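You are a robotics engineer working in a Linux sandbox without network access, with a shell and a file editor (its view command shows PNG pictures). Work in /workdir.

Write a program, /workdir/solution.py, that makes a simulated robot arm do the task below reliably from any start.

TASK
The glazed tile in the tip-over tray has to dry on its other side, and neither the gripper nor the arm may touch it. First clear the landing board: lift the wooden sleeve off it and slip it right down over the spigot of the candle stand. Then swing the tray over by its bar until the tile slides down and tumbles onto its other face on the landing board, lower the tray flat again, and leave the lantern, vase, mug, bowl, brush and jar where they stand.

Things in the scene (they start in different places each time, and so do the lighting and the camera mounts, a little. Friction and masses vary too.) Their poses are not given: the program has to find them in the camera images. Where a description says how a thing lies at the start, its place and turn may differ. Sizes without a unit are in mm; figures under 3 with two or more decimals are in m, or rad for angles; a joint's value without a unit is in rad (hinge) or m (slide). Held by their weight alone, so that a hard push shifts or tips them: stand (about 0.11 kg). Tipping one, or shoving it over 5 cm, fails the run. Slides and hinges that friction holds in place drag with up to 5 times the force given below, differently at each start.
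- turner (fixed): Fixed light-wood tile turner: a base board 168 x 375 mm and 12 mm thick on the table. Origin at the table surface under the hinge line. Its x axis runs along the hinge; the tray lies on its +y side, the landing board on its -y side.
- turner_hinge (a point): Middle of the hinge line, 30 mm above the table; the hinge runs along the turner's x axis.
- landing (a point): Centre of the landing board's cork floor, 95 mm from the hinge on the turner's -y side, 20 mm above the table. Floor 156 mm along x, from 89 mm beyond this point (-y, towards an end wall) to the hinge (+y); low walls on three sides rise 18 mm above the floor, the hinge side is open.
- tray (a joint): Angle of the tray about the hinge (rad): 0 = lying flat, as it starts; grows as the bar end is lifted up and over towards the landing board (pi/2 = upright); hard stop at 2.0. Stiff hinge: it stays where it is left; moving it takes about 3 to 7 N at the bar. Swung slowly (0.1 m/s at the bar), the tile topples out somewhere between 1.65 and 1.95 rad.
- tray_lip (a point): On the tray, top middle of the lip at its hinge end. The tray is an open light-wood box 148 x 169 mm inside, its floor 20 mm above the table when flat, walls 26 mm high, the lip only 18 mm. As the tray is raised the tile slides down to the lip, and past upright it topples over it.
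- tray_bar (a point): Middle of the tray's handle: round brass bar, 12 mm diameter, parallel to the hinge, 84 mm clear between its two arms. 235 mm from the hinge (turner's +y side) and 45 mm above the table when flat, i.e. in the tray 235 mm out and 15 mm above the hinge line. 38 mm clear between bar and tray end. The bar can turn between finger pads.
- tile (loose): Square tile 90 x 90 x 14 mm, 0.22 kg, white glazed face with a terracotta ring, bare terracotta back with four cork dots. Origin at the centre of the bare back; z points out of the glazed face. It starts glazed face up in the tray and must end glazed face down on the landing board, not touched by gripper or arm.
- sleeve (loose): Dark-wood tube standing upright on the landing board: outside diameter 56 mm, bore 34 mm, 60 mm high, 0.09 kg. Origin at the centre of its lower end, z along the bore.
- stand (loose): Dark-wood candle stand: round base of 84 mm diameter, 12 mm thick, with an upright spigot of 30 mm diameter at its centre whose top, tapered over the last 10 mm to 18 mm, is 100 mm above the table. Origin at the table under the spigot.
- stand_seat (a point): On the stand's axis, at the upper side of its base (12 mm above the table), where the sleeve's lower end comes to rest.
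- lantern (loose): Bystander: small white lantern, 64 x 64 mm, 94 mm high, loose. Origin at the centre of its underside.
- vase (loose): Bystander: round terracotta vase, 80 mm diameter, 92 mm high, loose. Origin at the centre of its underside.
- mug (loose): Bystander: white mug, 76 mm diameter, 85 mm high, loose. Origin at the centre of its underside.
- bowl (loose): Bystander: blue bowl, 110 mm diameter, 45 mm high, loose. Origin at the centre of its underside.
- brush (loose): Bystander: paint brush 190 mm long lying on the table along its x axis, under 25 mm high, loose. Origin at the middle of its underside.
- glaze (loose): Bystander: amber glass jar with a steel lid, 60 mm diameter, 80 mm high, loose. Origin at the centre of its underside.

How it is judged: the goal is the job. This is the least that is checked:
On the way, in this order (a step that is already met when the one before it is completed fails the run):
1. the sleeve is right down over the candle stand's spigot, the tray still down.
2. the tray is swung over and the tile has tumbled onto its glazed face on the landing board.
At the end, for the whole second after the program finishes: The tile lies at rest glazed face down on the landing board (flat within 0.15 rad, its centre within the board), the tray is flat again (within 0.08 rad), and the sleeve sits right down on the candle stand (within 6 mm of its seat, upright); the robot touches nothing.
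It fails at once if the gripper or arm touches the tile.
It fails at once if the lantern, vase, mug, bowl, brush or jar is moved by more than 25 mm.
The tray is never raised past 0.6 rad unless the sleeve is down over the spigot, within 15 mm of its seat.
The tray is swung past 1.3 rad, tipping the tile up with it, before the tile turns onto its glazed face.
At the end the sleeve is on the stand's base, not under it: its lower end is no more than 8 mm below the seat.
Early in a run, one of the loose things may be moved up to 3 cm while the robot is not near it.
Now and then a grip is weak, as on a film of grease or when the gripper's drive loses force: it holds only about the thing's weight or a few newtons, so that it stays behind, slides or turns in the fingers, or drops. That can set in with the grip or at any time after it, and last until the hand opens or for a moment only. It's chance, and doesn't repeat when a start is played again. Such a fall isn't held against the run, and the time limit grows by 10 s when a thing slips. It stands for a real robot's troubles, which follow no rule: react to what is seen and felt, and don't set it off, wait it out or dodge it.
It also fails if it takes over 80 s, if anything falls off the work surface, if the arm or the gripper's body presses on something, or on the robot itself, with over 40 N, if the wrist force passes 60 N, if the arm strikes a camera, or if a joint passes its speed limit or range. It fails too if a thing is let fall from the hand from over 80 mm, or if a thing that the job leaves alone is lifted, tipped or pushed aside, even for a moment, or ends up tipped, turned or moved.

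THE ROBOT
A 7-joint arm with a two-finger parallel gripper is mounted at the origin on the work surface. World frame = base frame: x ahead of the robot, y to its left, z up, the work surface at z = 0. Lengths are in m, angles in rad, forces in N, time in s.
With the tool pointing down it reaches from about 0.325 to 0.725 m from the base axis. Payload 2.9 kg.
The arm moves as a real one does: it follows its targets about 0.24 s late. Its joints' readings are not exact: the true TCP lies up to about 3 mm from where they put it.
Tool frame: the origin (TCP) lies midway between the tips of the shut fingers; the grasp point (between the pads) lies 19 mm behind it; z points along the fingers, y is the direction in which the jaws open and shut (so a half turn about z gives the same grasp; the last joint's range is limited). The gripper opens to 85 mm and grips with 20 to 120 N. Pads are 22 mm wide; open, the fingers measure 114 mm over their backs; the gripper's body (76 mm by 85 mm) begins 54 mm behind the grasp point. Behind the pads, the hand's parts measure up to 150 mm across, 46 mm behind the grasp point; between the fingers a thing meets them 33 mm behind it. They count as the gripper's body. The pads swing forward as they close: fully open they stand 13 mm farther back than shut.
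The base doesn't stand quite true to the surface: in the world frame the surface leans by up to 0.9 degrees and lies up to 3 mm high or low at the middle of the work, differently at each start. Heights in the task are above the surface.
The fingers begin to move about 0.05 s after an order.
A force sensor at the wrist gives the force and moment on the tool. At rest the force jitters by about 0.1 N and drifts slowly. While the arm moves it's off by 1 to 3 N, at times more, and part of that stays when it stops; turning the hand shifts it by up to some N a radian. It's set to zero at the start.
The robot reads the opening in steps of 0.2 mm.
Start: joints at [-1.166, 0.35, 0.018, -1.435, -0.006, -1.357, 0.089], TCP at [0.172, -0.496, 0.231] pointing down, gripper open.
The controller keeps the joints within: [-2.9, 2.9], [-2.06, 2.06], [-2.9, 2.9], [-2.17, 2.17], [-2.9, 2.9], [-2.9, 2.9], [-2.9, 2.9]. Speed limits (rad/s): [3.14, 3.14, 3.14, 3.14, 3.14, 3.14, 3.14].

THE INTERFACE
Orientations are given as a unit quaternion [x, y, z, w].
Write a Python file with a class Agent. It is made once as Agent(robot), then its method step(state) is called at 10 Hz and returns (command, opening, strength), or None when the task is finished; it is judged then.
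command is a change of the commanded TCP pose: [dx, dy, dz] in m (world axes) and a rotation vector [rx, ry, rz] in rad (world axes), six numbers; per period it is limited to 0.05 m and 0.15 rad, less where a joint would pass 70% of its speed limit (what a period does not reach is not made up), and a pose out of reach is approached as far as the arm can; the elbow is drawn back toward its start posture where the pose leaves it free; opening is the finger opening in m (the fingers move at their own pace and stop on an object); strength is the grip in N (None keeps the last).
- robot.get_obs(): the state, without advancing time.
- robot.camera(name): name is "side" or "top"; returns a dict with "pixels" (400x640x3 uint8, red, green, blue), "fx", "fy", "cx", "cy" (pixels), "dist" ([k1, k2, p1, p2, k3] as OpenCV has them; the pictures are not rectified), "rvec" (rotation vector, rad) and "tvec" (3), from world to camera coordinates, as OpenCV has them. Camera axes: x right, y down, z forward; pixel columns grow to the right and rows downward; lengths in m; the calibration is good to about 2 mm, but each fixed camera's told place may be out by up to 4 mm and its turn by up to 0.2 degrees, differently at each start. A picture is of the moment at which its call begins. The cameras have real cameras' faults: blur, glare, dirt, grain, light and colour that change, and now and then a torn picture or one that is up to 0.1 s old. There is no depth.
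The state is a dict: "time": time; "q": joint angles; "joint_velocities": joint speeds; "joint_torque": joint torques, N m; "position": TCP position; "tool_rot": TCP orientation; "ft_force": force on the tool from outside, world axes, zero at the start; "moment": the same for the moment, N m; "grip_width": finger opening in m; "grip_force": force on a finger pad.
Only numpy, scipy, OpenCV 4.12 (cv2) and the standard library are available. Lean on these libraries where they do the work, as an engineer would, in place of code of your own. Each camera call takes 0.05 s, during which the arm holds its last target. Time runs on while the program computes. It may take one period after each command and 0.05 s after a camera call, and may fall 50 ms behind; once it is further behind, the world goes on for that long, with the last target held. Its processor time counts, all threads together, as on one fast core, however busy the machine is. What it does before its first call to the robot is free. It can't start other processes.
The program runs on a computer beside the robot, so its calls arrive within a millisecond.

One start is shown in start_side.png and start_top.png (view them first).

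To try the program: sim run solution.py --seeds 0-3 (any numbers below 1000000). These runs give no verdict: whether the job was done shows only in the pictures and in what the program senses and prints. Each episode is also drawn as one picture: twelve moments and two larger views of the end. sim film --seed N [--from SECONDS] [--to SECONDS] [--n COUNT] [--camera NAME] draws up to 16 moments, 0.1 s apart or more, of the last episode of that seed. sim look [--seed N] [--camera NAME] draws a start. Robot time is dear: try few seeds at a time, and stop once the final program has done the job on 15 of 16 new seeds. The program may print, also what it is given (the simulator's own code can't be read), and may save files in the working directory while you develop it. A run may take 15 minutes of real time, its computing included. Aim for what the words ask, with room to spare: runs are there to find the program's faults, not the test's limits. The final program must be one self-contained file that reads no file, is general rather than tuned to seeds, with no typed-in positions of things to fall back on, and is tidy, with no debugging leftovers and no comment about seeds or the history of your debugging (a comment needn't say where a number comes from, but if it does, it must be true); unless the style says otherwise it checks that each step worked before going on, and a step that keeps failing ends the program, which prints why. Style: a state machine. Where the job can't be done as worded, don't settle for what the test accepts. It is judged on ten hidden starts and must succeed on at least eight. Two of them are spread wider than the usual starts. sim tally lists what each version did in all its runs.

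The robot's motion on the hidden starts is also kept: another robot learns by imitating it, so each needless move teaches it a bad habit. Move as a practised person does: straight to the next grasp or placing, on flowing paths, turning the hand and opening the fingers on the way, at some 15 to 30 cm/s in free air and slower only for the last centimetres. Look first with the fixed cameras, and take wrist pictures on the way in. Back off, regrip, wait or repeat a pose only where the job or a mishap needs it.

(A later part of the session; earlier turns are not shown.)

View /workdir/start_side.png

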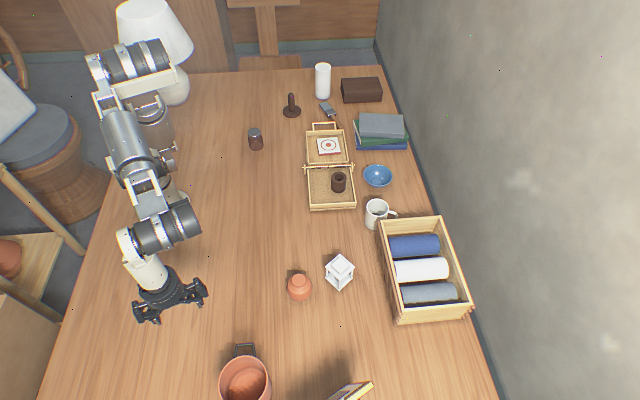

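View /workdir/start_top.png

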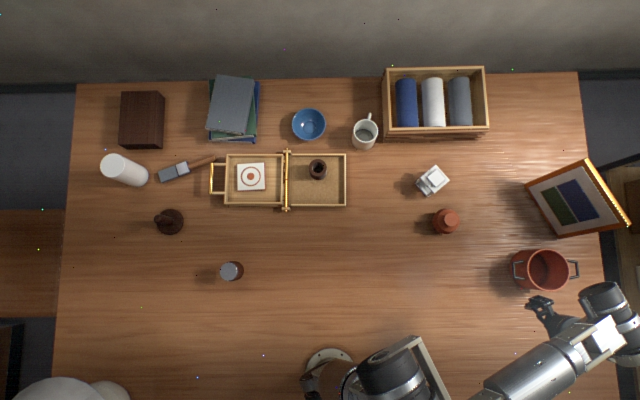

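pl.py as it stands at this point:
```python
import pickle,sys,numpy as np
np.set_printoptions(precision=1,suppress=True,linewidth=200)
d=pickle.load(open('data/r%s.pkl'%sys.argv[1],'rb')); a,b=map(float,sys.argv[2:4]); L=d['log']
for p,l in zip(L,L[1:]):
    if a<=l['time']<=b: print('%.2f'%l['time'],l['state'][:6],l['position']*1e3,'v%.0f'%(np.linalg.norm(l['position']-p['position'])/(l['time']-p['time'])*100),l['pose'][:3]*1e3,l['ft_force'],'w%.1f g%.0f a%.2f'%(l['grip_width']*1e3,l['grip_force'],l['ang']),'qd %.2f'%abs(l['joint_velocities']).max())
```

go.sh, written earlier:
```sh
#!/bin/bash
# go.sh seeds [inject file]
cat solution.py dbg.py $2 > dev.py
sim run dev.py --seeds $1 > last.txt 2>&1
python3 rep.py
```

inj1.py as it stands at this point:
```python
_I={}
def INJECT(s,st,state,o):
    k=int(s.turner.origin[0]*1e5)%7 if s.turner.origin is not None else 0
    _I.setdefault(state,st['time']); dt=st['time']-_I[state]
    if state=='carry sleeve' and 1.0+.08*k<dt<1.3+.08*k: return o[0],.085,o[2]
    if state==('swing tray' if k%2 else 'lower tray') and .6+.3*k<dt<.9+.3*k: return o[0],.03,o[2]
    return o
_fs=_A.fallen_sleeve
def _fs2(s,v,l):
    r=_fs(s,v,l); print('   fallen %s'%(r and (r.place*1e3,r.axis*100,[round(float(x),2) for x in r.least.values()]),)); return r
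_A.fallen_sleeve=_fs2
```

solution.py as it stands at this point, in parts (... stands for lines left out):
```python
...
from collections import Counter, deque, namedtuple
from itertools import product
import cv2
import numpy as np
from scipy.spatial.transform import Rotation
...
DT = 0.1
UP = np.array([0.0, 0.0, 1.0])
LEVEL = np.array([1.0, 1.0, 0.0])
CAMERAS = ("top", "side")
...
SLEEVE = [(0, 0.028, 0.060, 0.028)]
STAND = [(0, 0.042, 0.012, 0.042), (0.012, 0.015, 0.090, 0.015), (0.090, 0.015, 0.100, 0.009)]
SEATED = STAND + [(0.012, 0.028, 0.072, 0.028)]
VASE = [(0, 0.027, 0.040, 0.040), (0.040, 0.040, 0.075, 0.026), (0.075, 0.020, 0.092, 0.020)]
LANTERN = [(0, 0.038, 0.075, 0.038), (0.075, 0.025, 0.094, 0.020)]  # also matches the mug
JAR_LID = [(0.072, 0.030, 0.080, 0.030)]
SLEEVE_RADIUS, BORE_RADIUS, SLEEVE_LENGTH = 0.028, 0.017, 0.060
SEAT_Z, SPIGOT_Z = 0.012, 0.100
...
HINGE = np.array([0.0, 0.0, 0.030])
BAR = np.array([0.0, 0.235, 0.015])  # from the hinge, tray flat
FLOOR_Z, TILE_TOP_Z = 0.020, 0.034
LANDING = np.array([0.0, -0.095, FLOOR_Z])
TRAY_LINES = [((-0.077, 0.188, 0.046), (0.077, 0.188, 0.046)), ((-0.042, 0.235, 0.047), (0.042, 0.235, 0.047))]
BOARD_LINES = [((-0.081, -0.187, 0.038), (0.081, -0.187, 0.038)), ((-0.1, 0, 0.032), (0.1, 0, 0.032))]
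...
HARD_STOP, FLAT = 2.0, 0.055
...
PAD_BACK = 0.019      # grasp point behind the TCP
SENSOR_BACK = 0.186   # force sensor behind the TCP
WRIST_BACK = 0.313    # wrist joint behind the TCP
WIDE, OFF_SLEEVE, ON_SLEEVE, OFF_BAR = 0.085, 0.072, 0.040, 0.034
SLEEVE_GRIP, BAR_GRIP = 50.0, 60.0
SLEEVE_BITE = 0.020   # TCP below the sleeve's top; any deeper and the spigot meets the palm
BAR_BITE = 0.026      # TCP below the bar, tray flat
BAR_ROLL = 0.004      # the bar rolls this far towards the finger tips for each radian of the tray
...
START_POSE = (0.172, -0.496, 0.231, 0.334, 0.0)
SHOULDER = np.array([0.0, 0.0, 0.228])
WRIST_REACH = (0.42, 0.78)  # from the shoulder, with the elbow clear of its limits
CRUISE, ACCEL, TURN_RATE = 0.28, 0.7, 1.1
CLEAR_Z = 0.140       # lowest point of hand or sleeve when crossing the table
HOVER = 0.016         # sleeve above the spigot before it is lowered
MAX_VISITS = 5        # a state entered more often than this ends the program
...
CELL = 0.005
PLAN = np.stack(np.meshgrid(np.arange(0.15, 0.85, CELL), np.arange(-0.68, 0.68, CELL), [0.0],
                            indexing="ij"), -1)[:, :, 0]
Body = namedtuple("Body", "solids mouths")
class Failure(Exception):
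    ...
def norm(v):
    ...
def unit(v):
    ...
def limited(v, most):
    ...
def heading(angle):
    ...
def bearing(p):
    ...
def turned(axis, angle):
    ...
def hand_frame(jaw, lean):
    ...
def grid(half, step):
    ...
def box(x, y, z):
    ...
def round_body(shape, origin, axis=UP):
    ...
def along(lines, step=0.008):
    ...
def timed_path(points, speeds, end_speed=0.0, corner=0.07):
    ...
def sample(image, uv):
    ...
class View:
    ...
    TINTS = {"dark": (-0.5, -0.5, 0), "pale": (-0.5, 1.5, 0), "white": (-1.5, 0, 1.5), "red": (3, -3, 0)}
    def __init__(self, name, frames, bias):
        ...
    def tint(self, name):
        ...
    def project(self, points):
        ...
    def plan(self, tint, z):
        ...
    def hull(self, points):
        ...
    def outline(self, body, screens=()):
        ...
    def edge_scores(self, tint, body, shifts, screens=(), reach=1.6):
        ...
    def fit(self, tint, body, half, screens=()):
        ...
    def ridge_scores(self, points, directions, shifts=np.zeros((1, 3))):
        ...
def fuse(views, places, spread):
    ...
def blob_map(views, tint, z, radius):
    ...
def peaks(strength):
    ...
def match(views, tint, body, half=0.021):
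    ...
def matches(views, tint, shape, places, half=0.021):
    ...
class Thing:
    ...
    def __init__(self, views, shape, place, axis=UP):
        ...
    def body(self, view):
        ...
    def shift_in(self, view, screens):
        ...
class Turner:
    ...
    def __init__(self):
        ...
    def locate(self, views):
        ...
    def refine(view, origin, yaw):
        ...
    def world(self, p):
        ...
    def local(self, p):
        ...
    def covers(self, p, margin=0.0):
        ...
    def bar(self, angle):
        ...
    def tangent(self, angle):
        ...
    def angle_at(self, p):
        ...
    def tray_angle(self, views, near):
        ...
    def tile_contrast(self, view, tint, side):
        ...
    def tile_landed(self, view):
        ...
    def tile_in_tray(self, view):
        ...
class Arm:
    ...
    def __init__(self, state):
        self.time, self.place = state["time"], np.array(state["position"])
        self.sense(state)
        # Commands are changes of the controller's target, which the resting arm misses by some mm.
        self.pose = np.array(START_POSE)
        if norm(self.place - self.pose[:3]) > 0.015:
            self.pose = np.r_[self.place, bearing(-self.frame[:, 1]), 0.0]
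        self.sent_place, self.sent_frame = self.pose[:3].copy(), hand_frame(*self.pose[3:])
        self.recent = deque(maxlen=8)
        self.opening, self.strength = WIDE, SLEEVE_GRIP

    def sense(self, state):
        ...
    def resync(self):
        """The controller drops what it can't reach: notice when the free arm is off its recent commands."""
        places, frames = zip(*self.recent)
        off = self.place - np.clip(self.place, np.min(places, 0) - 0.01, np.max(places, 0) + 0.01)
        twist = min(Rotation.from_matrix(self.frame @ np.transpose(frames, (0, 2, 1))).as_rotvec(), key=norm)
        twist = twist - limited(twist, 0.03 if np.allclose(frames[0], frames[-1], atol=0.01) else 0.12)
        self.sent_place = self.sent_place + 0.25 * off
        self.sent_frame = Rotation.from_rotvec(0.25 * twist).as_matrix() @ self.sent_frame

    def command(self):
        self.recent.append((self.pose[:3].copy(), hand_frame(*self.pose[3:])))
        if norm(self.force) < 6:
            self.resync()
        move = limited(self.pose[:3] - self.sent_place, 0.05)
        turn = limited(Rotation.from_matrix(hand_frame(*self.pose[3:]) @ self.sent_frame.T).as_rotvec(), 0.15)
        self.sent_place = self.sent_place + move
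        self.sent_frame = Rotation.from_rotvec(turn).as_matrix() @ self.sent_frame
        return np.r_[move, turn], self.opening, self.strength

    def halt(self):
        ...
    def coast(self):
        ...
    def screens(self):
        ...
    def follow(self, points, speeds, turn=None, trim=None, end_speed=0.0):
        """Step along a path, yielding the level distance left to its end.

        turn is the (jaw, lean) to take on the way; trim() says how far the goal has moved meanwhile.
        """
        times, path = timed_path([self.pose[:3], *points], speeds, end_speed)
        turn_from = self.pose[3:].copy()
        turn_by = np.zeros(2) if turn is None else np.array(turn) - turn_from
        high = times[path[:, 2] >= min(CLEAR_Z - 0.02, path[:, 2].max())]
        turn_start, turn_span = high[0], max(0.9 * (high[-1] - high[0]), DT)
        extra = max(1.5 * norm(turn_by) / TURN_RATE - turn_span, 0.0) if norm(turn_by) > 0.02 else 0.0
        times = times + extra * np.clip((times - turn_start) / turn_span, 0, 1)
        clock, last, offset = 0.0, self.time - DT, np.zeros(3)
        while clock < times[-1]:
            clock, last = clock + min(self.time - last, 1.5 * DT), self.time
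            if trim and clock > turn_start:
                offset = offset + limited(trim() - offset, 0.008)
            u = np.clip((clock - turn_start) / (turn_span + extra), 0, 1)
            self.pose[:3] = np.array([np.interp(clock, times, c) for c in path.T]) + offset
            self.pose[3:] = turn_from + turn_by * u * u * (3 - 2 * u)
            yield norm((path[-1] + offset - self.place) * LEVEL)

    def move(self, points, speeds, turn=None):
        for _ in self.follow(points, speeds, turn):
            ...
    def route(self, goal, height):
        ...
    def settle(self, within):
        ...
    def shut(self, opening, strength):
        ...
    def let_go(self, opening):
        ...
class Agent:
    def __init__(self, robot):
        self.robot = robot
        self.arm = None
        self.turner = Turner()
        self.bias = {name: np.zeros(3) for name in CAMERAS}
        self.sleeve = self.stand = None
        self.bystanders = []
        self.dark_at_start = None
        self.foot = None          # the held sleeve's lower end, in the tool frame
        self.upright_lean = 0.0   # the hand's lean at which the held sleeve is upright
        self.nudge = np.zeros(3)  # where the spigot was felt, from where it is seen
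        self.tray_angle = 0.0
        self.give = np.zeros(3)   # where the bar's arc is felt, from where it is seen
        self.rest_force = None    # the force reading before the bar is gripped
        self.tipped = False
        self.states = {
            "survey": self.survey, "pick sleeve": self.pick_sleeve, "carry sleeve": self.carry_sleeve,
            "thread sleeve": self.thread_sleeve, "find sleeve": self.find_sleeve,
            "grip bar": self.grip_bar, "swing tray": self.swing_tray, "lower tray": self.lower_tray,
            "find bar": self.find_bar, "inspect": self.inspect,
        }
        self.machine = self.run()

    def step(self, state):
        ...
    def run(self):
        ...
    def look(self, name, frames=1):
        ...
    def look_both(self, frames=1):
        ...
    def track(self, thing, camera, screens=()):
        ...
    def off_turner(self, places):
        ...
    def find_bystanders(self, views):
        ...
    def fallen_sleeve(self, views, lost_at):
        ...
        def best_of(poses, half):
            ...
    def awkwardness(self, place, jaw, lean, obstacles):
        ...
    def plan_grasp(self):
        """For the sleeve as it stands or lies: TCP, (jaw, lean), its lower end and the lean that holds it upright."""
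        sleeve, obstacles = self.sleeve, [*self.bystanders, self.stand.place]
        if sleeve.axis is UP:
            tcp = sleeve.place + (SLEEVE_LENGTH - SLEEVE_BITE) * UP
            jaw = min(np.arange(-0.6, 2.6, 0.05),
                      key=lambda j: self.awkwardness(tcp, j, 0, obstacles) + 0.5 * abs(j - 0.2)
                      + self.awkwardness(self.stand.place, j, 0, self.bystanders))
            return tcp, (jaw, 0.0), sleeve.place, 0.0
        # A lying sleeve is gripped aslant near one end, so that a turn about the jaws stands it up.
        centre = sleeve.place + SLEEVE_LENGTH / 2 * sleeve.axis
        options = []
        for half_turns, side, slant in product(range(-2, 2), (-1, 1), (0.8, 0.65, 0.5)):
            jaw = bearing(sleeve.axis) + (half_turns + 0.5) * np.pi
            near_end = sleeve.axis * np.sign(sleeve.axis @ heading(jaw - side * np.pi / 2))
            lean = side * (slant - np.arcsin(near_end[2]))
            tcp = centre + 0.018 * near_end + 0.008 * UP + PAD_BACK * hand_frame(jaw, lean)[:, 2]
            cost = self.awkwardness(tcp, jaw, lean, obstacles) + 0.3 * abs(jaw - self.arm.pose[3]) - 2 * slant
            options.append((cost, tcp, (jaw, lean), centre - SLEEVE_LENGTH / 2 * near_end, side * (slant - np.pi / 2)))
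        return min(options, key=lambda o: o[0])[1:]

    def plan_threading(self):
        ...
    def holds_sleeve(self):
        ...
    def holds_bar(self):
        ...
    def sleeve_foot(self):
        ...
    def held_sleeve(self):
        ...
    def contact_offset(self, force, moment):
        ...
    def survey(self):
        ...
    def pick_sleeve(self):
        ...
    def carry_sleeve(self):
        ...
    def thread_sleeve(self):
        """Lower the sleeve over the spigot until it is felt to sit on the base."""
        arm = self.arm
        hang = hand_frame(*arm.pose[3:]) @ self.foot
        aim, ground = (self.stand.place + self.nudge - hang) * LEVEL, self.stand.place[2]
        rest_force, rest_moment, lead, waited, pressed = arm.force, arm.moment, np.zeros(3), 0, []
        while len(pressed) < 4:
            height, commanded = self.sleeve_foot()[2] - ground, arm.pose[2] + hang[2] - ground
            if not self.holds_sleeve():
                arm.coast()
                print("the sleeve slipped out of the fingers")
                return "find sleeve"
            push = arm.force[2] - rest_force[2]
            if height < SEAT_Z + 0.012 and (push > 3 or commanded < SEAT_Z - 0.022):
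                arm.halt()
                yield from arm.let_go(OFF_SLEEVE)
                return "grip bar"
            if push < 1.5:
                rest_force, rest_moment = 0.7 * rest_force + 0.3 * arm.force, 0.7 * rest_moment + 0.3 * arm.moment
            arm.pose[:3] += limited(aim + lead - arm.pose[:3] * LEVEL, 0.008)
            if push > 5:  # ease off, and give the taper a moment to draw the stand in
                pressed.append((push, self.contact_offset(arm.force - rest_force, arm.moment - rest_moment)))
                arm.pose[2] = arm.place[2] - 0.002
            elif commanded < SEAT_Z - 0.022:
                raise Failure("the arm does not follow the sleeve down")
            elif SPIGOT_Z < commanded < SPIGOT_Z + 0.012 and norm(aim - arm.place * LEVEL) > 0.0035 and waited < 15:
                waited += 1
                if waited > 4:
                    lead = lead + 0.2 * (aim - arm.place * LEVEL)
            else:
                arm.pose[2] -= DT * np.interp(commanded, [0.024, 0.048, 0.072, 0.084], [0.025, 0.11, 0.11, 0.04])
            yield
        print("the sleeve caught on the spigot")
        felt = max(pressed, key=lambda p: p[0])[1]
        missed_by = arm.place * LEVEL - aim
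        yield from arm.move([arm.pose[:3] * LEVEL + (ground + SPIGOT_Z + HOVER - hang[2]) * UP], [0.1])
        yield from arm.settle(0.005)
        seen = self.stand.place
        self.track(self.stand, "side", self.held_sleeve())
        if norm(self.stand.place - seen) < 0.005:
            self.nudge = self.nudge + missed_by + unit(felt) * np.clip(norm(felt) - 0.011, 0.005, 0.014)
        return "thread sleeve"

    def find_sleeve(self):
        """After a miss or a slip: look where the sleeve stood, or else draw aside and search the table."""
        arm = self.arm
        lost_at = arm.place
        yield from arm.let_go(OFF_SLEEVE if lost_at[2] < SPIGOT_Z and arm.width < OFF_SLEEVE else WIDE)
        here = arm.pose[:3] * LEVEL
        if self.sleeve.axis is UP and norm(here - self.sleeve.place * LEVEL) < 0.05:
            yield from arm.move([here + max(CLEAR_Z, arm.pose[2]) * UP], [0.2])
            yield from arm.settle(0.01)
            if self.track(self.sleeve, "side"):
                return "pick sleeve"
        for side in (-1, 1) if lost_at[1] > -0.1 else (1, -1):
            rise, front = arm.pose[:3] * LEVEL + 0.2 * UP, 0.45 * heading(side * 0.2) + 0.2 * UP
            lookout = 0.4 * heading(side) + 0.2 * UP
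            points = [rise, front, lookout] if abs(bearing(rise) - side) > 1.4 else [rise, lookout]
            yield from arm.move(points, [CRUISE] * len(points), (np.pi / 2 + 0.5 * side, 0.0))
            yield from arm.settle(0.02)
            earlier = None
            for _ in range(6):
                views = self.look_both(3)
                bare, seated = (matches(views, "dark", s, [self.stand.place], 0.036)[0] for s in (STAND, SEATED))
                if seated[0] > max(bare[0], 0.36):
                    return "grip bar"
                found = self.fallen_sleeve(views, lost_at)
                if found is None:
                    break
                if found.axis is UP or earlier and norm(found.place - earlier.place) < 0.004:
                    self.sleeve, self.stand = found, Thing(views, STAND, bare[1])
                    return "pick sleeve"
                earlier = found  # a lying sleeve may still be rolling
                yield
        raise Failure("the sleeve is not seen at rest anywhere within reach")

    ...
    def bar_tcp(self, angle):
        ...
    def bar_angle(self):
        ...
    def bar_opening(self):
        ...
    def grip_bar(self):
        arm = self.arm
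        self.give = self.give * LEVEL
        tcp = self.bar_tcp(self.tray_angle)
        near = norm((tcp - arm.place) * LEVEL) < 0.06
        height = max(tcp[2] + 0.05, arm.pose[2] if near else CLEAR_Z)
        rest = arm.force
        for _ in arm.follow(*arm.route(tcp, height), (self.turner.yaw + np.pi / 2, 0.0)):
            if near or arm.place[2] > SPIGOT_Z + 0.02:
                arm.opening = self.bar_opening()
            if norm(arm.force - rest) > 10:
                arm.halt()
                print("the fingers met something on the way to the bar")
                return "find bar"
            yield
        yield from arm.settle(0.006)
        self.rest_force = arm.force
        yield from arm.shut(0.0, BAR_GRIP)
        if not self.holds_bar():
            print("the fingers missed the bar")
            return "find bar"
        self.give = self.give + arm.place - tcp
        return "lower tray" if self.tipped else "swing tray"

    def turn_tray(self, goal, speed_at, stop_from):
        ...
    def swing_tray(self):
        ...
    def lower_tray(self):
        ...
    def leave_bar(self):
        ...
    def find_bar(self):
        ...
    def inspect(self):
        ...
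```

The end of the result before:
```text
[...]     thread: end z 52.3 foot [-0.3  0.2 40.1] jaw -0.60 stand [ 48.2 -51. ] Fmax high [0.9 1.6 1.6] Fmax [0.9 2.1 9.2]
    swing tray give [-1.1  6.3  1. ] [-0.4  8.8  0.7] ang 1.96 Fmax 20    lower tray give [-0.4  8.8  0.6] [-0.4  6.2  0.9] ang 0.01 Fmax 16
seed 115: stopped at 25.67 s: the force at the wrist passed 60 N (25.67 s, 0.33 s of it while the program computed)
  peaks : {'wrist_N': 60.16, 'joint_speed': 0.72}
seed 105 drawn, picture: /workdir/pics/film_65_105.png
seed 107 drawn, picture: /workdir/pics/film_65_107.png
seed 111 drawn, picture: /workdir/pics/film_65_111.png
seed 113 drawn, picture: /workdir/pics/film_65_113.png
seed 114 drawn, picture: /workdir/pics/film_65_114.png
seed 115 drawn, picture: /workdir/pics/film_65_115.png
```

```bash
cd /workdir; grep -A22 -E "seed 115:" last.txt | cut -c1-160;  python3 pl.py 113 20 24.2; python3 pl.py 111 0 28 | sort -k1,1n | awk '$NF>0.6' | tail -20; python3 pl.py 111 15 16;python3 pl.py 111 20.7 24.2
```

View /workdir/pics/film_65_115.png

```text
seed 115: stopped at 25.67 s: the force at the wrist passed 60 N (25.67 s, 0.33 s of it while the program computed)
  peaks (forces smoothed over 0.04 s; joint_speed as a share of its limit): {'wrist_N': 60.16, 'joint_speed': 0.72}
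  printed:
      0.0 s  survey
      0.0 s  pick sleeve
      3.7 s  carry sleeve
    the sleeve slipped out of the fingers
      5.2 s  find sleeve
       fallen (array([ 398. , -407.2,   29.5]), array([26.7, 96.4,  0. ]), [0.3, 0.3])
       fallen (array([ 398.2, -407. ,   29.3]), array([26.7, 96.4,  0. ]), [0.3, 0.3])
      9.1 s  pick sleeve
     15.4 s  carry sleeve
     18.7 s  thread sleeve
     21.1 s  grip bar
seed 105 drawn, picture: /workdir/pics/film_65_105.png
seed 107 drawn, picture: /workdir/pics/film_65_107.png
seed 111 drawn, picture: /workdir/pics/film_65_111.png
seed 113 drawn, picture: /workdir/pics/film_65_113.png
seed 114 drawn, picture: /workdir/pics/film_65_114.png
seed 115 drawn, picture: /workdir/pics/film_65_115.png
6 run
20.05 thread [435.8 442.4  55.2] v1 [435.8 442.4  55.2] [-0.7 -2.2 10.5] w55.1 g57 a0.00 qd 0.10
20.15 thread [436.8 441.3  52.2] v3 [435.8 442.4  55.2] [ 5.8  1.7 -1.2] w61.0 g0 a0.00 qd 0.41
20.25 grip b [436.9 440.5  51.4] v1 [435.8 442.4  58.8] [-0.6 -1.3  0.7] w71.8 g0 a0.00 qd 0.05
20.35 grip b [436.5 440.9  51.4] v1 [435.8 442.4  69.3] [-0.3 -0.7  0.7] w72.0 g0 a0.00 qd 0.06
20.45 grip b [434.1 441.   51.4] v2 [435.8 442.4  86.8] [-1.2 -1.  -0.6] w72.0 g0 a0.00 qd 0.09
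20.55 grip b [433.  441.1  56.3] v5 [436.1 439.  109. ] [-0.8 -1.9 -0.2] w72.0 g0 a0.00 qd 0.18
20.65 grip b [434.1 441.6  67.8] v12 [437.1 429.7 123.4] [-0.8 -1.4 -0.9] w72.0 g0 a0.00 qd 0.29
20.75 grip b [434.5 441.6  84. ] v16 [438.1 420.6 130.2] [-0.8 -1.5  0.1] w72.0 g0 a0.00 qd 0.33
20.85 grip b [433.5 440.  100.8] v17 [439.3 408.6 135.3] [-1.2 -1.1  0.6] w72.0 g0 a0.00 qd 0.30
20.95 grip b [435.4 432.5 114.3] v16 [440.8 394.5 138.5] [-1.  -2.3  0.8] w72.0 g0 a0.00 qd 0.27
21.05 grip b [439.5 424.2 126.2] v15 [442.3 380.  139.9] [-0.3  0.2  0.5] w72.0 g0 a0.00 qd 0.27
21.15 grip b [441.2 412.5 133.2] v14 [443.8 365.4 140. ] [-0.6 -0.8 -0.6] w66.2 g0 a0.00 qd 0.35
21.25 grip b [442.7 398.  137.3] v15 [445.3 350.9 140. ] [-0.9 -1.   0.5] w51.5 g0 a0.00 qd 0.50
21.35 grip b [445.6 382.4 139.6] v16 [446.9 336.3 140. ] [-1.5 -0.9  0.8] w36.3 g0 a0.00 qd 0.69
21.45 grip b [447.9 366.5 140.4] v16 [448.4 321.8 140. ] [-1.3 -1.6  0.8] w34.0 g0 a0.00 qd 0.92
21.55 grip b [447.3 352.9 140.5] v14 [449.9 307.2 140. ] [-1.2 -1.  -0. ] w34.0 g0 a0.00 qd 1.17
21.65 grip b [447.5 339.7 140.4] v13 [451.4 292.6 140. ] [-1.  -1.1 -0.6] w34.0 g0 a0.00 qd 1.42
21.75 grip b [446.6 327.8 140.1] v12 [452.9 278.1 140. ] [-1.4 -0.2 -0.4] w34.0 g0 a0.00 qd 1.61
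21.85 grip b [445.6 316.4 139.9] v11 [454.4 263.5 140. ] [-2.5 -1.2 -0.1] w34.0 g0 a0.00 qd 1.58
21.95 grip b [447.5 303.2 140.2] v13 [456. 249. 140.] [0.2 0.1 0.2] w34.0 g0 a0.00 qd 1.69
22.05 grip b [446.9 287.6 139. ] v16 [457.5 234.4 140. ] [-2.2 -1.2  0.1] w34.0 g0 a0.00 qd 1.58
22.15 grip b [448.5 273.3 140.6] v14 [459.  219.8 140. ] [-1.1 -0.  -1.1] w34.0 g0 a0.00 qd 1.41
22.25 grip b [450.3 259.1 141. ] v14 [460.5 205.3 140. ] [-1.3  0.4 -1.1] w34.0 g0 a0.00 qd 1.21
22.35 grip b [452.3 244.7 141.2] v15 [462.  190.7 140. ] [-1.3 -0.7  0.8] w34.0 g0 a0.00 qd 1.01
22.45 grip b [454.2 230.2 141.3] v15 [463.6 176.1 140. ] [-0.2 -0.7  1.4] w34.0 g0 a0.00 qd 0.83
22.55 grip b [455.5 216.8 141.4] v13 [465.1 161.6 140. ] [-0.4 -0.6  0.6] w34.0 g0 a0.00 qd 0.66
22.65 grip b [457.3 202.4 141.6] v14 [466.6 147.  140. ] [-1.1  0.7  0.1] w34.0 g0 a0.00 qd 0.51
22.75 grip b [459.2 187.7 141.8] v15 [468.1 132.7 139.5] [-1.1 -0.4 -0. ] w34.0 g0 a0.00 qd 0.43
22.85 grip b [461.3 172.2 142.1] v16 [469.5 119.  137.9] [-0.4 -0.9 -0.1] w34.0 g0 a0.00 qd 0.36
22.95 grip b [463.2 157.3 142.1] v15 [470.9 105.3 134.7] [-0.1  0.9  0.5] w34.0 g0 a0.00 qd 0.32
23.05 grip b [464.9 143.  141.5] v14 [472.9  86.7 124.1] [-0.8  0.   0.9] w34.0 g0 a0.00 qd 0.32
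23.15 grip b [466.8 128.  140.1] v15 [473.7  78.5 108.7] [-1.2  0.5  2. ] w34.0 g0 a0.00 qd 0.33
23.25 grip b [470.2 112.4 137.4] v16 [473.8  77.8  89.4] [-1.7 -1.6  2.1] w34.0 g0 a0.00 qd 0.36
23.35 grip b [473.1  98.2 129.4] v17 [473.8  77.8  71.8] [-1.7 -0.6  1.6] w34.0 g0 a0.00 qd 0.34
23.45 find b [473.8  95.7 116.2] v13 [473.8  95.7 116.2] [-4.9  5.7  9.1] w34.0 g3 a0.00 qd 0.34
23.55 find b [473.5 100.2 101.2] v16 [473.8  95.7 119.7] [-5.5 25.1 11. ] w34.0 g13 a0.00 qd 0.21
23.65 find b [473.4 101.4  99. ] v3 [473.8  95.7 125.6] [-1.4 14.3  2.2] w34.0 g7 a0.00 qd 0.12
23.75 find b [472.6  99.6 104.3] v6 [473.8  95.7 126.2] [ 2.1  5.7 -3.9] w34.0 g3 a0.00 qd 0.27
23.85 grip b [471.   98.4 112.1] v8 [473.8  95.7 129.7] [-2.2  0.3  0.3] w34.0 g0 a0.33 qd 0.18
24.05 grip b [472.9  96.  122.8] v6 [473.9  91.5 143.1] [-1.2  0.5  1. ] w34.0 g0 a0.33 qd 0.07
24.15 grip b [473.   96.  125.8] v3 [474.4  78.4 145.5] [-0.9  1.   0.3] w34.0 g0 a0.33 qd 0.10
1.32 pick s [ 238.2 -437.9  217.3] v26 [ 305.8 -376.1  201.9] [-0.7 -0.2  0.7] w85.0 g0 a0.00 qd 0.63
1.43 pick s [ 258.2 -420.2  213. ] v27 [ 326.4 -357.6  197.4] [-0.  -1.1 -1.1] w85.0 g0 a0.00 qd 0.66
1.52 pick s [ 278.6 -402.2  208.7] v28 [ 346.9 -339.2  192.9] [ 0.6 -1.2  0.2] w85.0 g0 a0.00 qd 0.68
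1.62 pick s [ 299.  -384.   204.2] v28 [ 367.5 -320.7  188.5] [0.3 1.  0.2] w85.0 g0 a0.00 qd 0.69
1.73 pick s [ 319.5 -365.7  199.8] v28 [ 388.1 -302.3  184. ] [1.4 0.5 0.6] w85.0 g0 a0.00 qd 0.70
1.98 pick s [ 368.1 -321.5  193.4] v25 [ 439.6 -256.2  172.8] [-0.4 -0.  -0.3] w85.0 g0 a0.00 qd 0.64
2.12 pick s [ 393.9 -296.8  185.5] v24 [ 470.4 -228.6  166.1] [0.3 0.2 0.4] w85.0 g0 a0.00 qd 0.63
2.23 pick s [ 410.8 -278.9  180.2] v25 [ 491.  -210.2  161.6] [ 0.8  0.3 -0.3] w85.0 g0 a0.00 qd 0.65
2.33 pick s [ 431.7 -260.8  175.6] v28 [ 510.9 -192.3  156.3] [-0.9 -1.1 -1.1] w85.0 g0 a0.00 qd 0.71
2.42 pick s [ 455.3 -240.1  170.6] v32 [ 528.8 -176.3  148.1] [-0.2  0.2 -0.4] w85.0 g0 a0.00 qd 0.65
15.03 grip b [602.4 135.8  36.5] v11 [600.6 138.4  20.2] [0.2 0.6 0. ] w34.0 g0 a0.00 qd 0.17
15.12 grip b [601.6 137.1  28.9] v8 [600.6 138.4  20.2] [-0.1  0.7  0.2] w34.0 g0 a0.00 qd 0.11
15.22 grip b [601.2 137.8  24.7] v4 [600.6 138.4  20.2] [-0.3  0.   0. ] w34.0 g0 a0.00 qd 0.06
15.32 grip b [600.9 138.4  22.5] v2 [600.6 138.4  20.2] [0.1 0.2 0.2] w28.1 g0 a0.00 qd 0.06
15.43 grip b [601.  144.3  21.6] v6 [600.6 138.4  20.2] [3.5 4.  3.6] w13.2 g2 a0.00 qd 0.16
15.53 grip b [601.1 144.8  21.7] v1 [600.6 138.4  20.2] [6.5 2.2 6.8] w10.4 g64 a0.00 qd 0.23
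15.62 swing  [601.1 144.9  21.7] v0 [601.4 144.5  28.8] [6.9 1.9 6.3] w10.4 g64 a0.00 qd 0.07
15.72 swing  [601.1 144.9  21.7] v0 [601.4 142.9  42.9] [6.9 2.1 4.8] w10.4 g64 a0.00 qd 0.05
15.82 swing  [601.1 144.9  21.9] v0 [601.1 140.   58.9] [ 7.8  2.4 -6.6] w10.4 g63 a0.00 qd 0.05
15.93 swing  [600.9 144.8  24.4] v3 [600.6 136.1  74.7] [10.   2.9 -8.1] w10.4 g63 a0.01 qd 0.15
20.77 lower  [559.4 -80.8 248.5] v16 [571.6 -11.7 238.3] [ 0.9 -6.8 14.2] w10.2 g62 a1.49 qd 0.30
20.88 lower  [562.5 -64.  247.4] v17 [575.    6.2 230.5] [ 0.7 -7.4  4.6] w10.2 g61 a1.42 qd 0.31
20.98 lower  [565.7 -46.1 245.3] v18 [578.4  24.6 221. ] [-0.6 -4.6  6.3] w16.2 g3 a1.34 qd 0.28
21.07 find b [569.1 -26.6 240.6] v20 [576.   12.2 231.2] [-1.1 -2.7  3.4] w29.6 g2 a1.34 qd 0.33
21.18 find b [572.6  -8.9 233.8] v19 [576.   12.2 231.2] [ 1.1 -1.2  4.6] w35.9 g3 a1.34 qd 0.29
21.27 find b [574.9   4.6 229.9] v14 [576.   12.2 231.2] [ 0.6 -3.1 -3.2] w50.8 g3 a1.34 qd 0.11
21.38 find b [574.9  11.  229.1] v6 [576.   12.2 231.2] [0.2 0.3 0.2] w65.3 g0 a1.34 qd 0.08
21.48 find b [574.8  16.2 228.8] v5 [576.   12.2 234.8] [-0.4 -3.5 -3.3] w72.0 g2 a1.34 qd 0.03
21.57 find b [574.9  15.  229.1] v1 [576.   12.2 245.2] [-0.4 -0.3  0.2] w72.0 g0 a1.34 qd 0.02
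21.68 find b [575.2  15.4 230.8] v2 [576.   12.2 262.7] [0.1 0.5 0.2] w72.0 g0 a1.34 qd 0.08
21.77 find b [575.5  14.8 235.1] v4 [576.   12.2 282.3] [-0.1  0.3 -0.5] w72.0 g0 a1.34 qd 0.18
21.88 find b [575.9  13.5 243.4] v8 [576.   12.2 296.6] [ 0.2  0.3 -0.9] w72.0 g0 a1.34 qd 0.30
21.98 find b [576.3  12.7 256.7] v13 [576.   12.2 303.5] [-0.1  0.5  0.4] w72.0 g0 a1.34 qd 0.37
22.07 find b [576.7  12.6 271.9] v15 [576.   12.2 304.9] [-0.1  0.3 -0.2] w72.0 g0 a1.34 qd 0.35
22.18 find b [576.8  12.8 284.7] v13 [576.   12.2 304.9] [-0.6  0.1  0.7] w72.0 g0 a1.34 qd 0.26
22.27 grip b [576.6  12.9 293.8] v9 [575.3   8.8 304.9] [-1.3  0.4  0.3] w72.0 g0 a1.17 qd 0.16
22.48 grip b [576.1  12.5 302.2] v4 [572.5  -4.5 300.7] [ 0.3  0.3 -0.2] w72.0 g0 a1.17 qd 0.04
22.57 grip b [575.8  11.3 303.6] v2 [571.8  -7.8 286.8] [-0.   0.5  0. ] w72.0 g0 a1.17 qd 0.06
22.68 grip b [575.7   8.6 305. ] v3 [571.8  -7.8 268.8] [0.2 0.6 1.7] w72.0 g0 a1.17 qd 0.12
22.77 grip b [575.    3.7 300.2] v7 [571.8  -7.8 255. ] [-0.1  0.8  0.9] w72.0 g0 a1.17 qd 0.26
22.88 grip b [573.8  -1.5 288.5] v13 [571.8  -7.8 245.5] [ 0.3  0.2 -0.2] w72.0 g0 a1.17 qd 0.33
22.98 grip b [573.1  -7.  276.2] v13 [571.8  -7.8 237.5] [ 0.6 -0.1  0. ] w72.0 g0 a1.17 qd 0.33
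23.07 grip b [572.3 -11.8 265.5] v12 [571.8  -7.8 232.5] [-0.5 -0.   0.7] w72.0 g0 a1.17 qd 0.26
23.18 grip b [572.2 -10.3 255.7] v10 [571.8  -7.8 232.2] [-0.1  1.3  0.2] w72.0 g0 a1.17 qd 0.24
23.27 grip b [572.   -9.5 246.1] v10 [571.8  -7.8 232.2] [ 0.1  0.7 -0.1] w72.0 g0 a1.17 qd 0.17
23.38 grip b [571.9  -9.4 239.6] v7 [571.8  -7.8 232.2] [-0.2  0.  -0.1] w72.0 g0 a1.17 qd 0.10
23.48 grip b [571.8  -9.5 236.1] v4 [571.8  -7.8 232.2] [-0.3 -0.   0.5] w72.0 g0 a1.17 qd 0.05
23.57 grip b [571.9  -8.7 234.3] v2 [571.8  -7.8 232.2] [-0.2  0.3 -0. ] w66.2 g0 a1.17 qd 0.03
23.68 grip b [571.8  -8.2 233.4] v1 [571.8  -7.8 232.2] [-0.2  0.3  0.2] w51.5 g0 a1.17 qd 0.01
23.77 grip b [571.8  -7.9 232.9] v1 [571.8  -7.8 232.2] [-0.4  0.5  0.1] w36.3 g0 a1.17 qd 0.01
23.88 grip b [571.7  -8.6 232.7] v1 [571.8  -7.8 232.2] [-1.1 -3.1 -0.4] w21.2 g2 a1.17 qd 0.09
23.98 grip b [571.  -12.2 232.7] v4 [571.8  -7.8 232.2] [-0.3 -0.2  0.9] w10.4 g62 a1.17 qd 0.10
24.07 lower  [571.1 -11.9 232.7] v0 [572.4  -5.5 230.1] [-0.1 -2.   0. ] w10.4 g62 a1.17 qd 0.06
24.18 lower  [571.1 -11.9 232.7] v0 [574.8   7.2 224.4] [-0.7 -2.6  0.8] w10.4 g62 a1.17 qd 0.01
```

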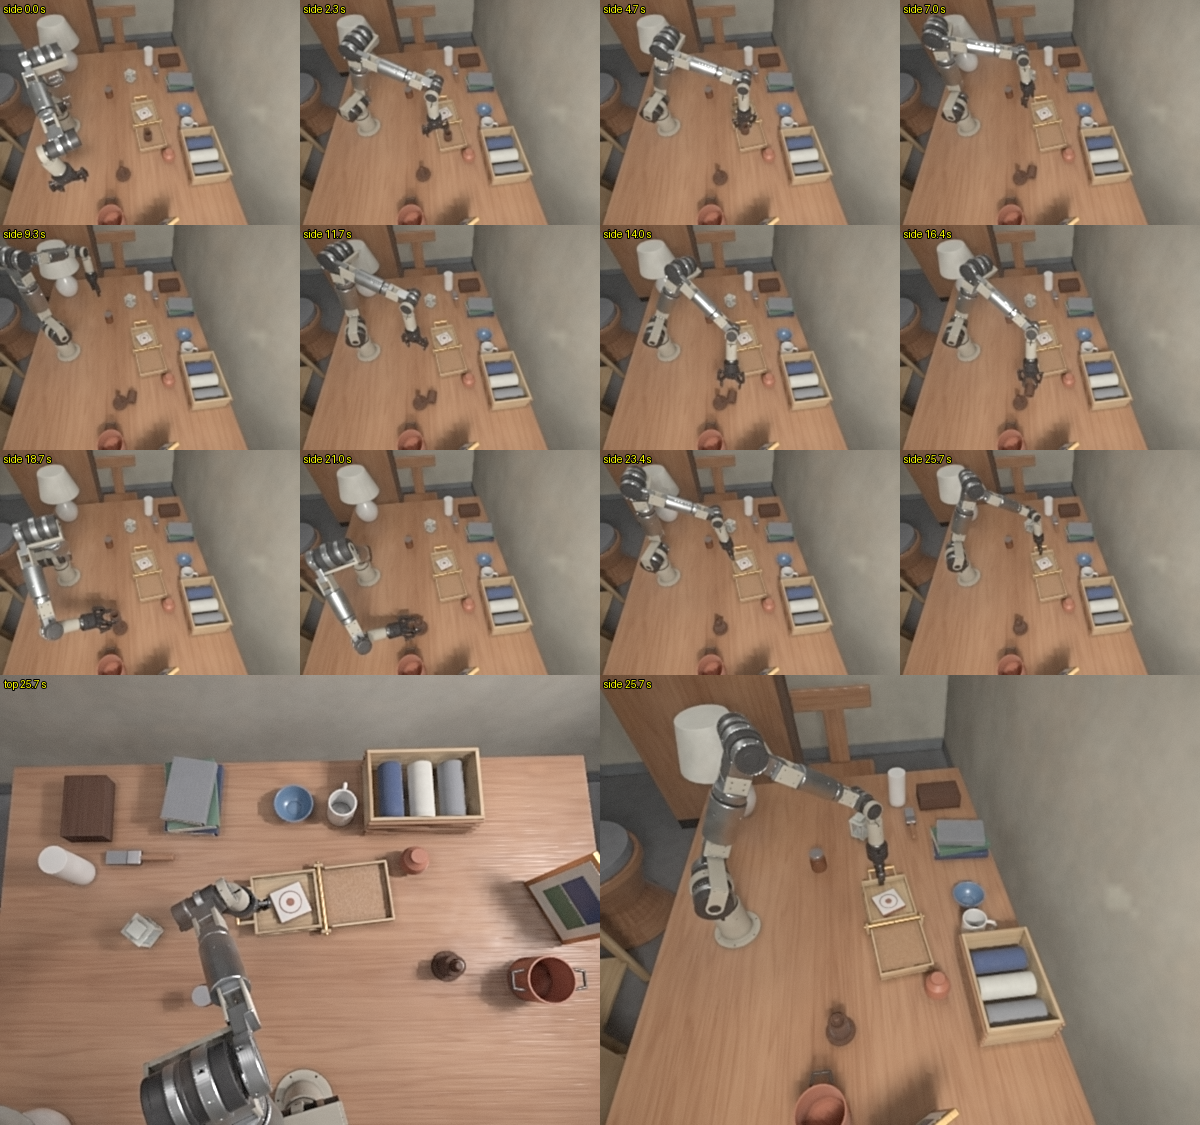

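```bash
cd /workdir; cat > p8.py <<'E'
exec(open('ed.py').read())
rep("self.recent = deque(maxlen=8)","self.recent, self.astray = deque(maxlen=7), False")
rep("        self.sent_place = self.sent_place + 0.25 * off\n","        self.astray = norm(off) > 0.004\n        self.sent_place = self.sent_place + 0.25 * off\n")
rep('''        if norm(self.force) < 6:
''','''        self.astray = False
        if norm(self.force) < 6:
''')
rep('''        clock, last, offset = 0.0, self.time - DT, np.zeros(3)
        while clock < times[-1]:
            clock, last = clock + min(self.time - last, 1.5 * DT), self.time
''','''        clock, last, offset, held = 0.0, self.time - DT, np.zeros(3), 0
        while clock < times[-1]:
            if self.astray and held < 20:  # don't go on, least of all downwards, until back on the path
                held, last = held + 1, self.time
            clock, last = clock + min(self.time - last, 1.5 * DT), self.time
''')
rep('''        arm = self.arm
        self.give = self.give * LEVEL
''','''        arm = self.arm
        if arm.pose[4]:  # the sleeve was retrieved with a leaning hand, which may have nudged the tray
            yield from arm.move([arm.pose[:3] * LEVEL + 0.2 * UP], [0.2], (arm.pose[3], 0.0))
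            self.tray_angle = self.turner.tray_angle(self.look_both(), 0.0)
        self.give = self.give * LEVEL
''')
rep('''        return min(options, key=lambda o: o[0])[1:]
''','''        best = min(options, key=lambda o: o[0])[1:]
        if self.awkwardness(best[0], *best[1], self.bystanders) > 6:
            raise Failure("the sleeve lies where the hand has no room to grip it")
        return best
''')
rep("            self.pose[3:] = turn_from + turn_by * u * u * (3 - 2 * u)\n            yield norm((path[-1] + offset - self.place) * LEVEL)\n",
"            self.pose[3:] = turn_from + turn_by * u * u * (3 - 2 * u)\n            yield norm((path[-1] + offset - self.place) * LEVEL)\n        if turn is not None:\n            self.pose[3:] = turn\n")
open('solution.py','w').write(s)
E
python3 p8.py
for st in "carry sleeve" "grip bar" "swing tray"; do printf 'def INJECT(s,st,state,o):\n    return None if state=="%s" else o\n' "$st" > inj2.py; echo $st; ./go.sh 111 inj2.py | head -2; done; python3 pl.py 111 0 1.3;python3 pl.py 111 2.8 4.6
```

```text
carry sleeve
seed 111: ran (5.56 s, 0.16 s of it while the program computed)
  peaks : {'wrist_N': 10.64, 'joint_speed': 0.23}
grip bar
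seed 111: ran (9.95 s, 0.15 s of it while the program computed)
  peaks : {'wrist_N': 9.62, 'joint_speed': 0.23}
swing tray
seed 111: ran (13.9 s, 0.1 s of it while the program computed)
  peaks : {'wrist_N': 9.99, 'joint_speed': 0.23}
0.50 pick s [ 172.6 -493.6  228.4] v0 [ 188.1 -481.5  227.5] [ 0.1  0.1 -0.1] w85.0 g0 a0.00 qd 0.01
0.60 pick s [ 173.9 -493.1  229.2] v2 [ 203.6 -467.7  224.1] [-0.2 -0.4 -0.6] w85.0 g0 a0.00 qd 0.09
0.70 pick s [ 178.9 -489.8  229.6] v6 [ 223.5 -449.9  219.8] [-1.1 -0.6  0.4] w85.0 g0 a0.00 qd 0.22
0.80 pick s [ 188.  -481.6  227.7] v12 [ 244.  -431.4  215.3] [-0.2 -0.5  0.7] w85.0 g0 a0.00 qd 0.35
0.90 pick s [ 201.1 -469.7  224.9] v18 [ 264.6 -413.   210.8] [-0.3 -1.1  0.1] w85.0 g0 a0.00 qd 0.48
1.00 pick s [ 218.9 -454.6  221.3] v24 [ 285.2 -394.5  206.4] [-0.1 -1.   0.1] w85.0 g0 a0.00 qd 0.57
1.10 pick s [ 238.2 -437.9  217.3] v26 [ 305.8 -376.1  201.9] [-0.5  0.6  0.1] w85.0 g0 a0.00 qd 0.63
1.20 pick s [ 258.2 -420.2  213. ] v27 [ 326.4 -357.6  197.4] [0.2 1.1 0.9] w85.0 g0 a0.00 qd 0.66
1.30 pick s [ 278.6 -402.2  208.6] v28 [ 346.9 -339.2  192.9] [-1.1 -0.5  0.4] w85.0 g0 a0.00 qd 0.68
2.85 pick s [ 545.9 -161.7  110.1] v16 [ 544.3 -162.6   67.1] [0.4 0.  0.7] w85.0 g0 a0.00 qd 0.32
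2.95 pick s [ 546.9 -161.    95.9] v14 [ 544.3 -162.6   61.4] [-0.2 -0.1 -0.9] w85.0 g0 a0.00 qd 0.27
3.05 pick s [ 546.2 -161.5   83.5] v12 [ 544.3 -162.6   61. ] [ 0.1  0.3 -0.6] w85.0 g0 a0.00 qd 0.22
3.15 pick s [ 545.4 -162.5   73.8] v10 [ 544.3 -162.6   61. ] [-0.3  0.2 -0.2] w85.0 g0 a0.00 qd 0.16
3.25 pick s [ 544.5 -164.2   67.7] v6 [ 544.3 -162.6   61. ] [-0.1 -0.3 -0.7] w85.0 g0 a0.00 qd 0.09
3.35 pick s [ 543.8 -166.4   64.6] v4 [ 544.4 -161.5   60. ] [ 0.2 -0.5 -0.1] w85.0 g0 a0.00 qd 0.05
3.45 pick s [ 543.1 -167.7   63. ] v2 [ 544.7 -159.9   59.4] [-0.6 -0.4  0.3] w85.0 g0 a0.00 qd 0.05
3.55 pick s [ 543.9 -164.8   61.8] v3 [ 544.7 -159.9   59.4] [ 0.2 -0.   0. ] w85.0 g0 a0.00 qd 0.08
3.65 pick s [ 544.5 -162.2   60.9] v3 [ 544.7 -159.9   59.4] [ 0.4 -0.2  0.4] w79.4 g0 a0.00 qd 0.06
3.75 pick s [ 544.6 -160.9   60.2] v1 [ 544.7 -159.9   59.4] [ 0.1 -0.3  0.2] w65.8 g0 a0.00 qd 0.05
3.85 pick s [ 544.8 -160.5   60.5] v0 [ 544.7 -159.9   59.4] [ 2.4 -0.3  7.4] w54.9 g53 a0.00 qd 0.10
3.95 carry  [ 544.8 -160.5   60.5] v0 [ 544.7 -159.9   62.9] [ 1.  -0.4  6.3] w54.9 g52 a0.00 qd 0.04
4.20 carry  [ 544.7 -160.5   60.5] v0 [ 544.7 -159.9   81.2] [ 2.7 -1.   9.2] w54.9 g52 a0.00 qd 0.02
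4.30 carry  [ 544.6 -160.5   60.6] v0 [ 544.7 -159.9  100.8] [ 1.8 -1.1  6.5] w54.9 g52 a0.00 qd 0.03
4.40 carry  [ 540.9 -159.    61.6] v4 [ 544.7 -160.5  121. ] [ 0.2  0.2 -2.5] w54.9 g53 a0.00 qd 0.29
4.50 carry  [ 540.8 -159.1   74.3] v13 [ 537.4 -162.   141.8] [ 0.1  1.3 -1.1] w54.9 g53 a0.00 qd 0.30
4.60 carry  [ 543.2 -159.8   91.7] v18 [ 529.9 -170.8  161. ] [ 0.3  0.1 -0.7] w54.9 g53 a0.00 qd 0.38
```

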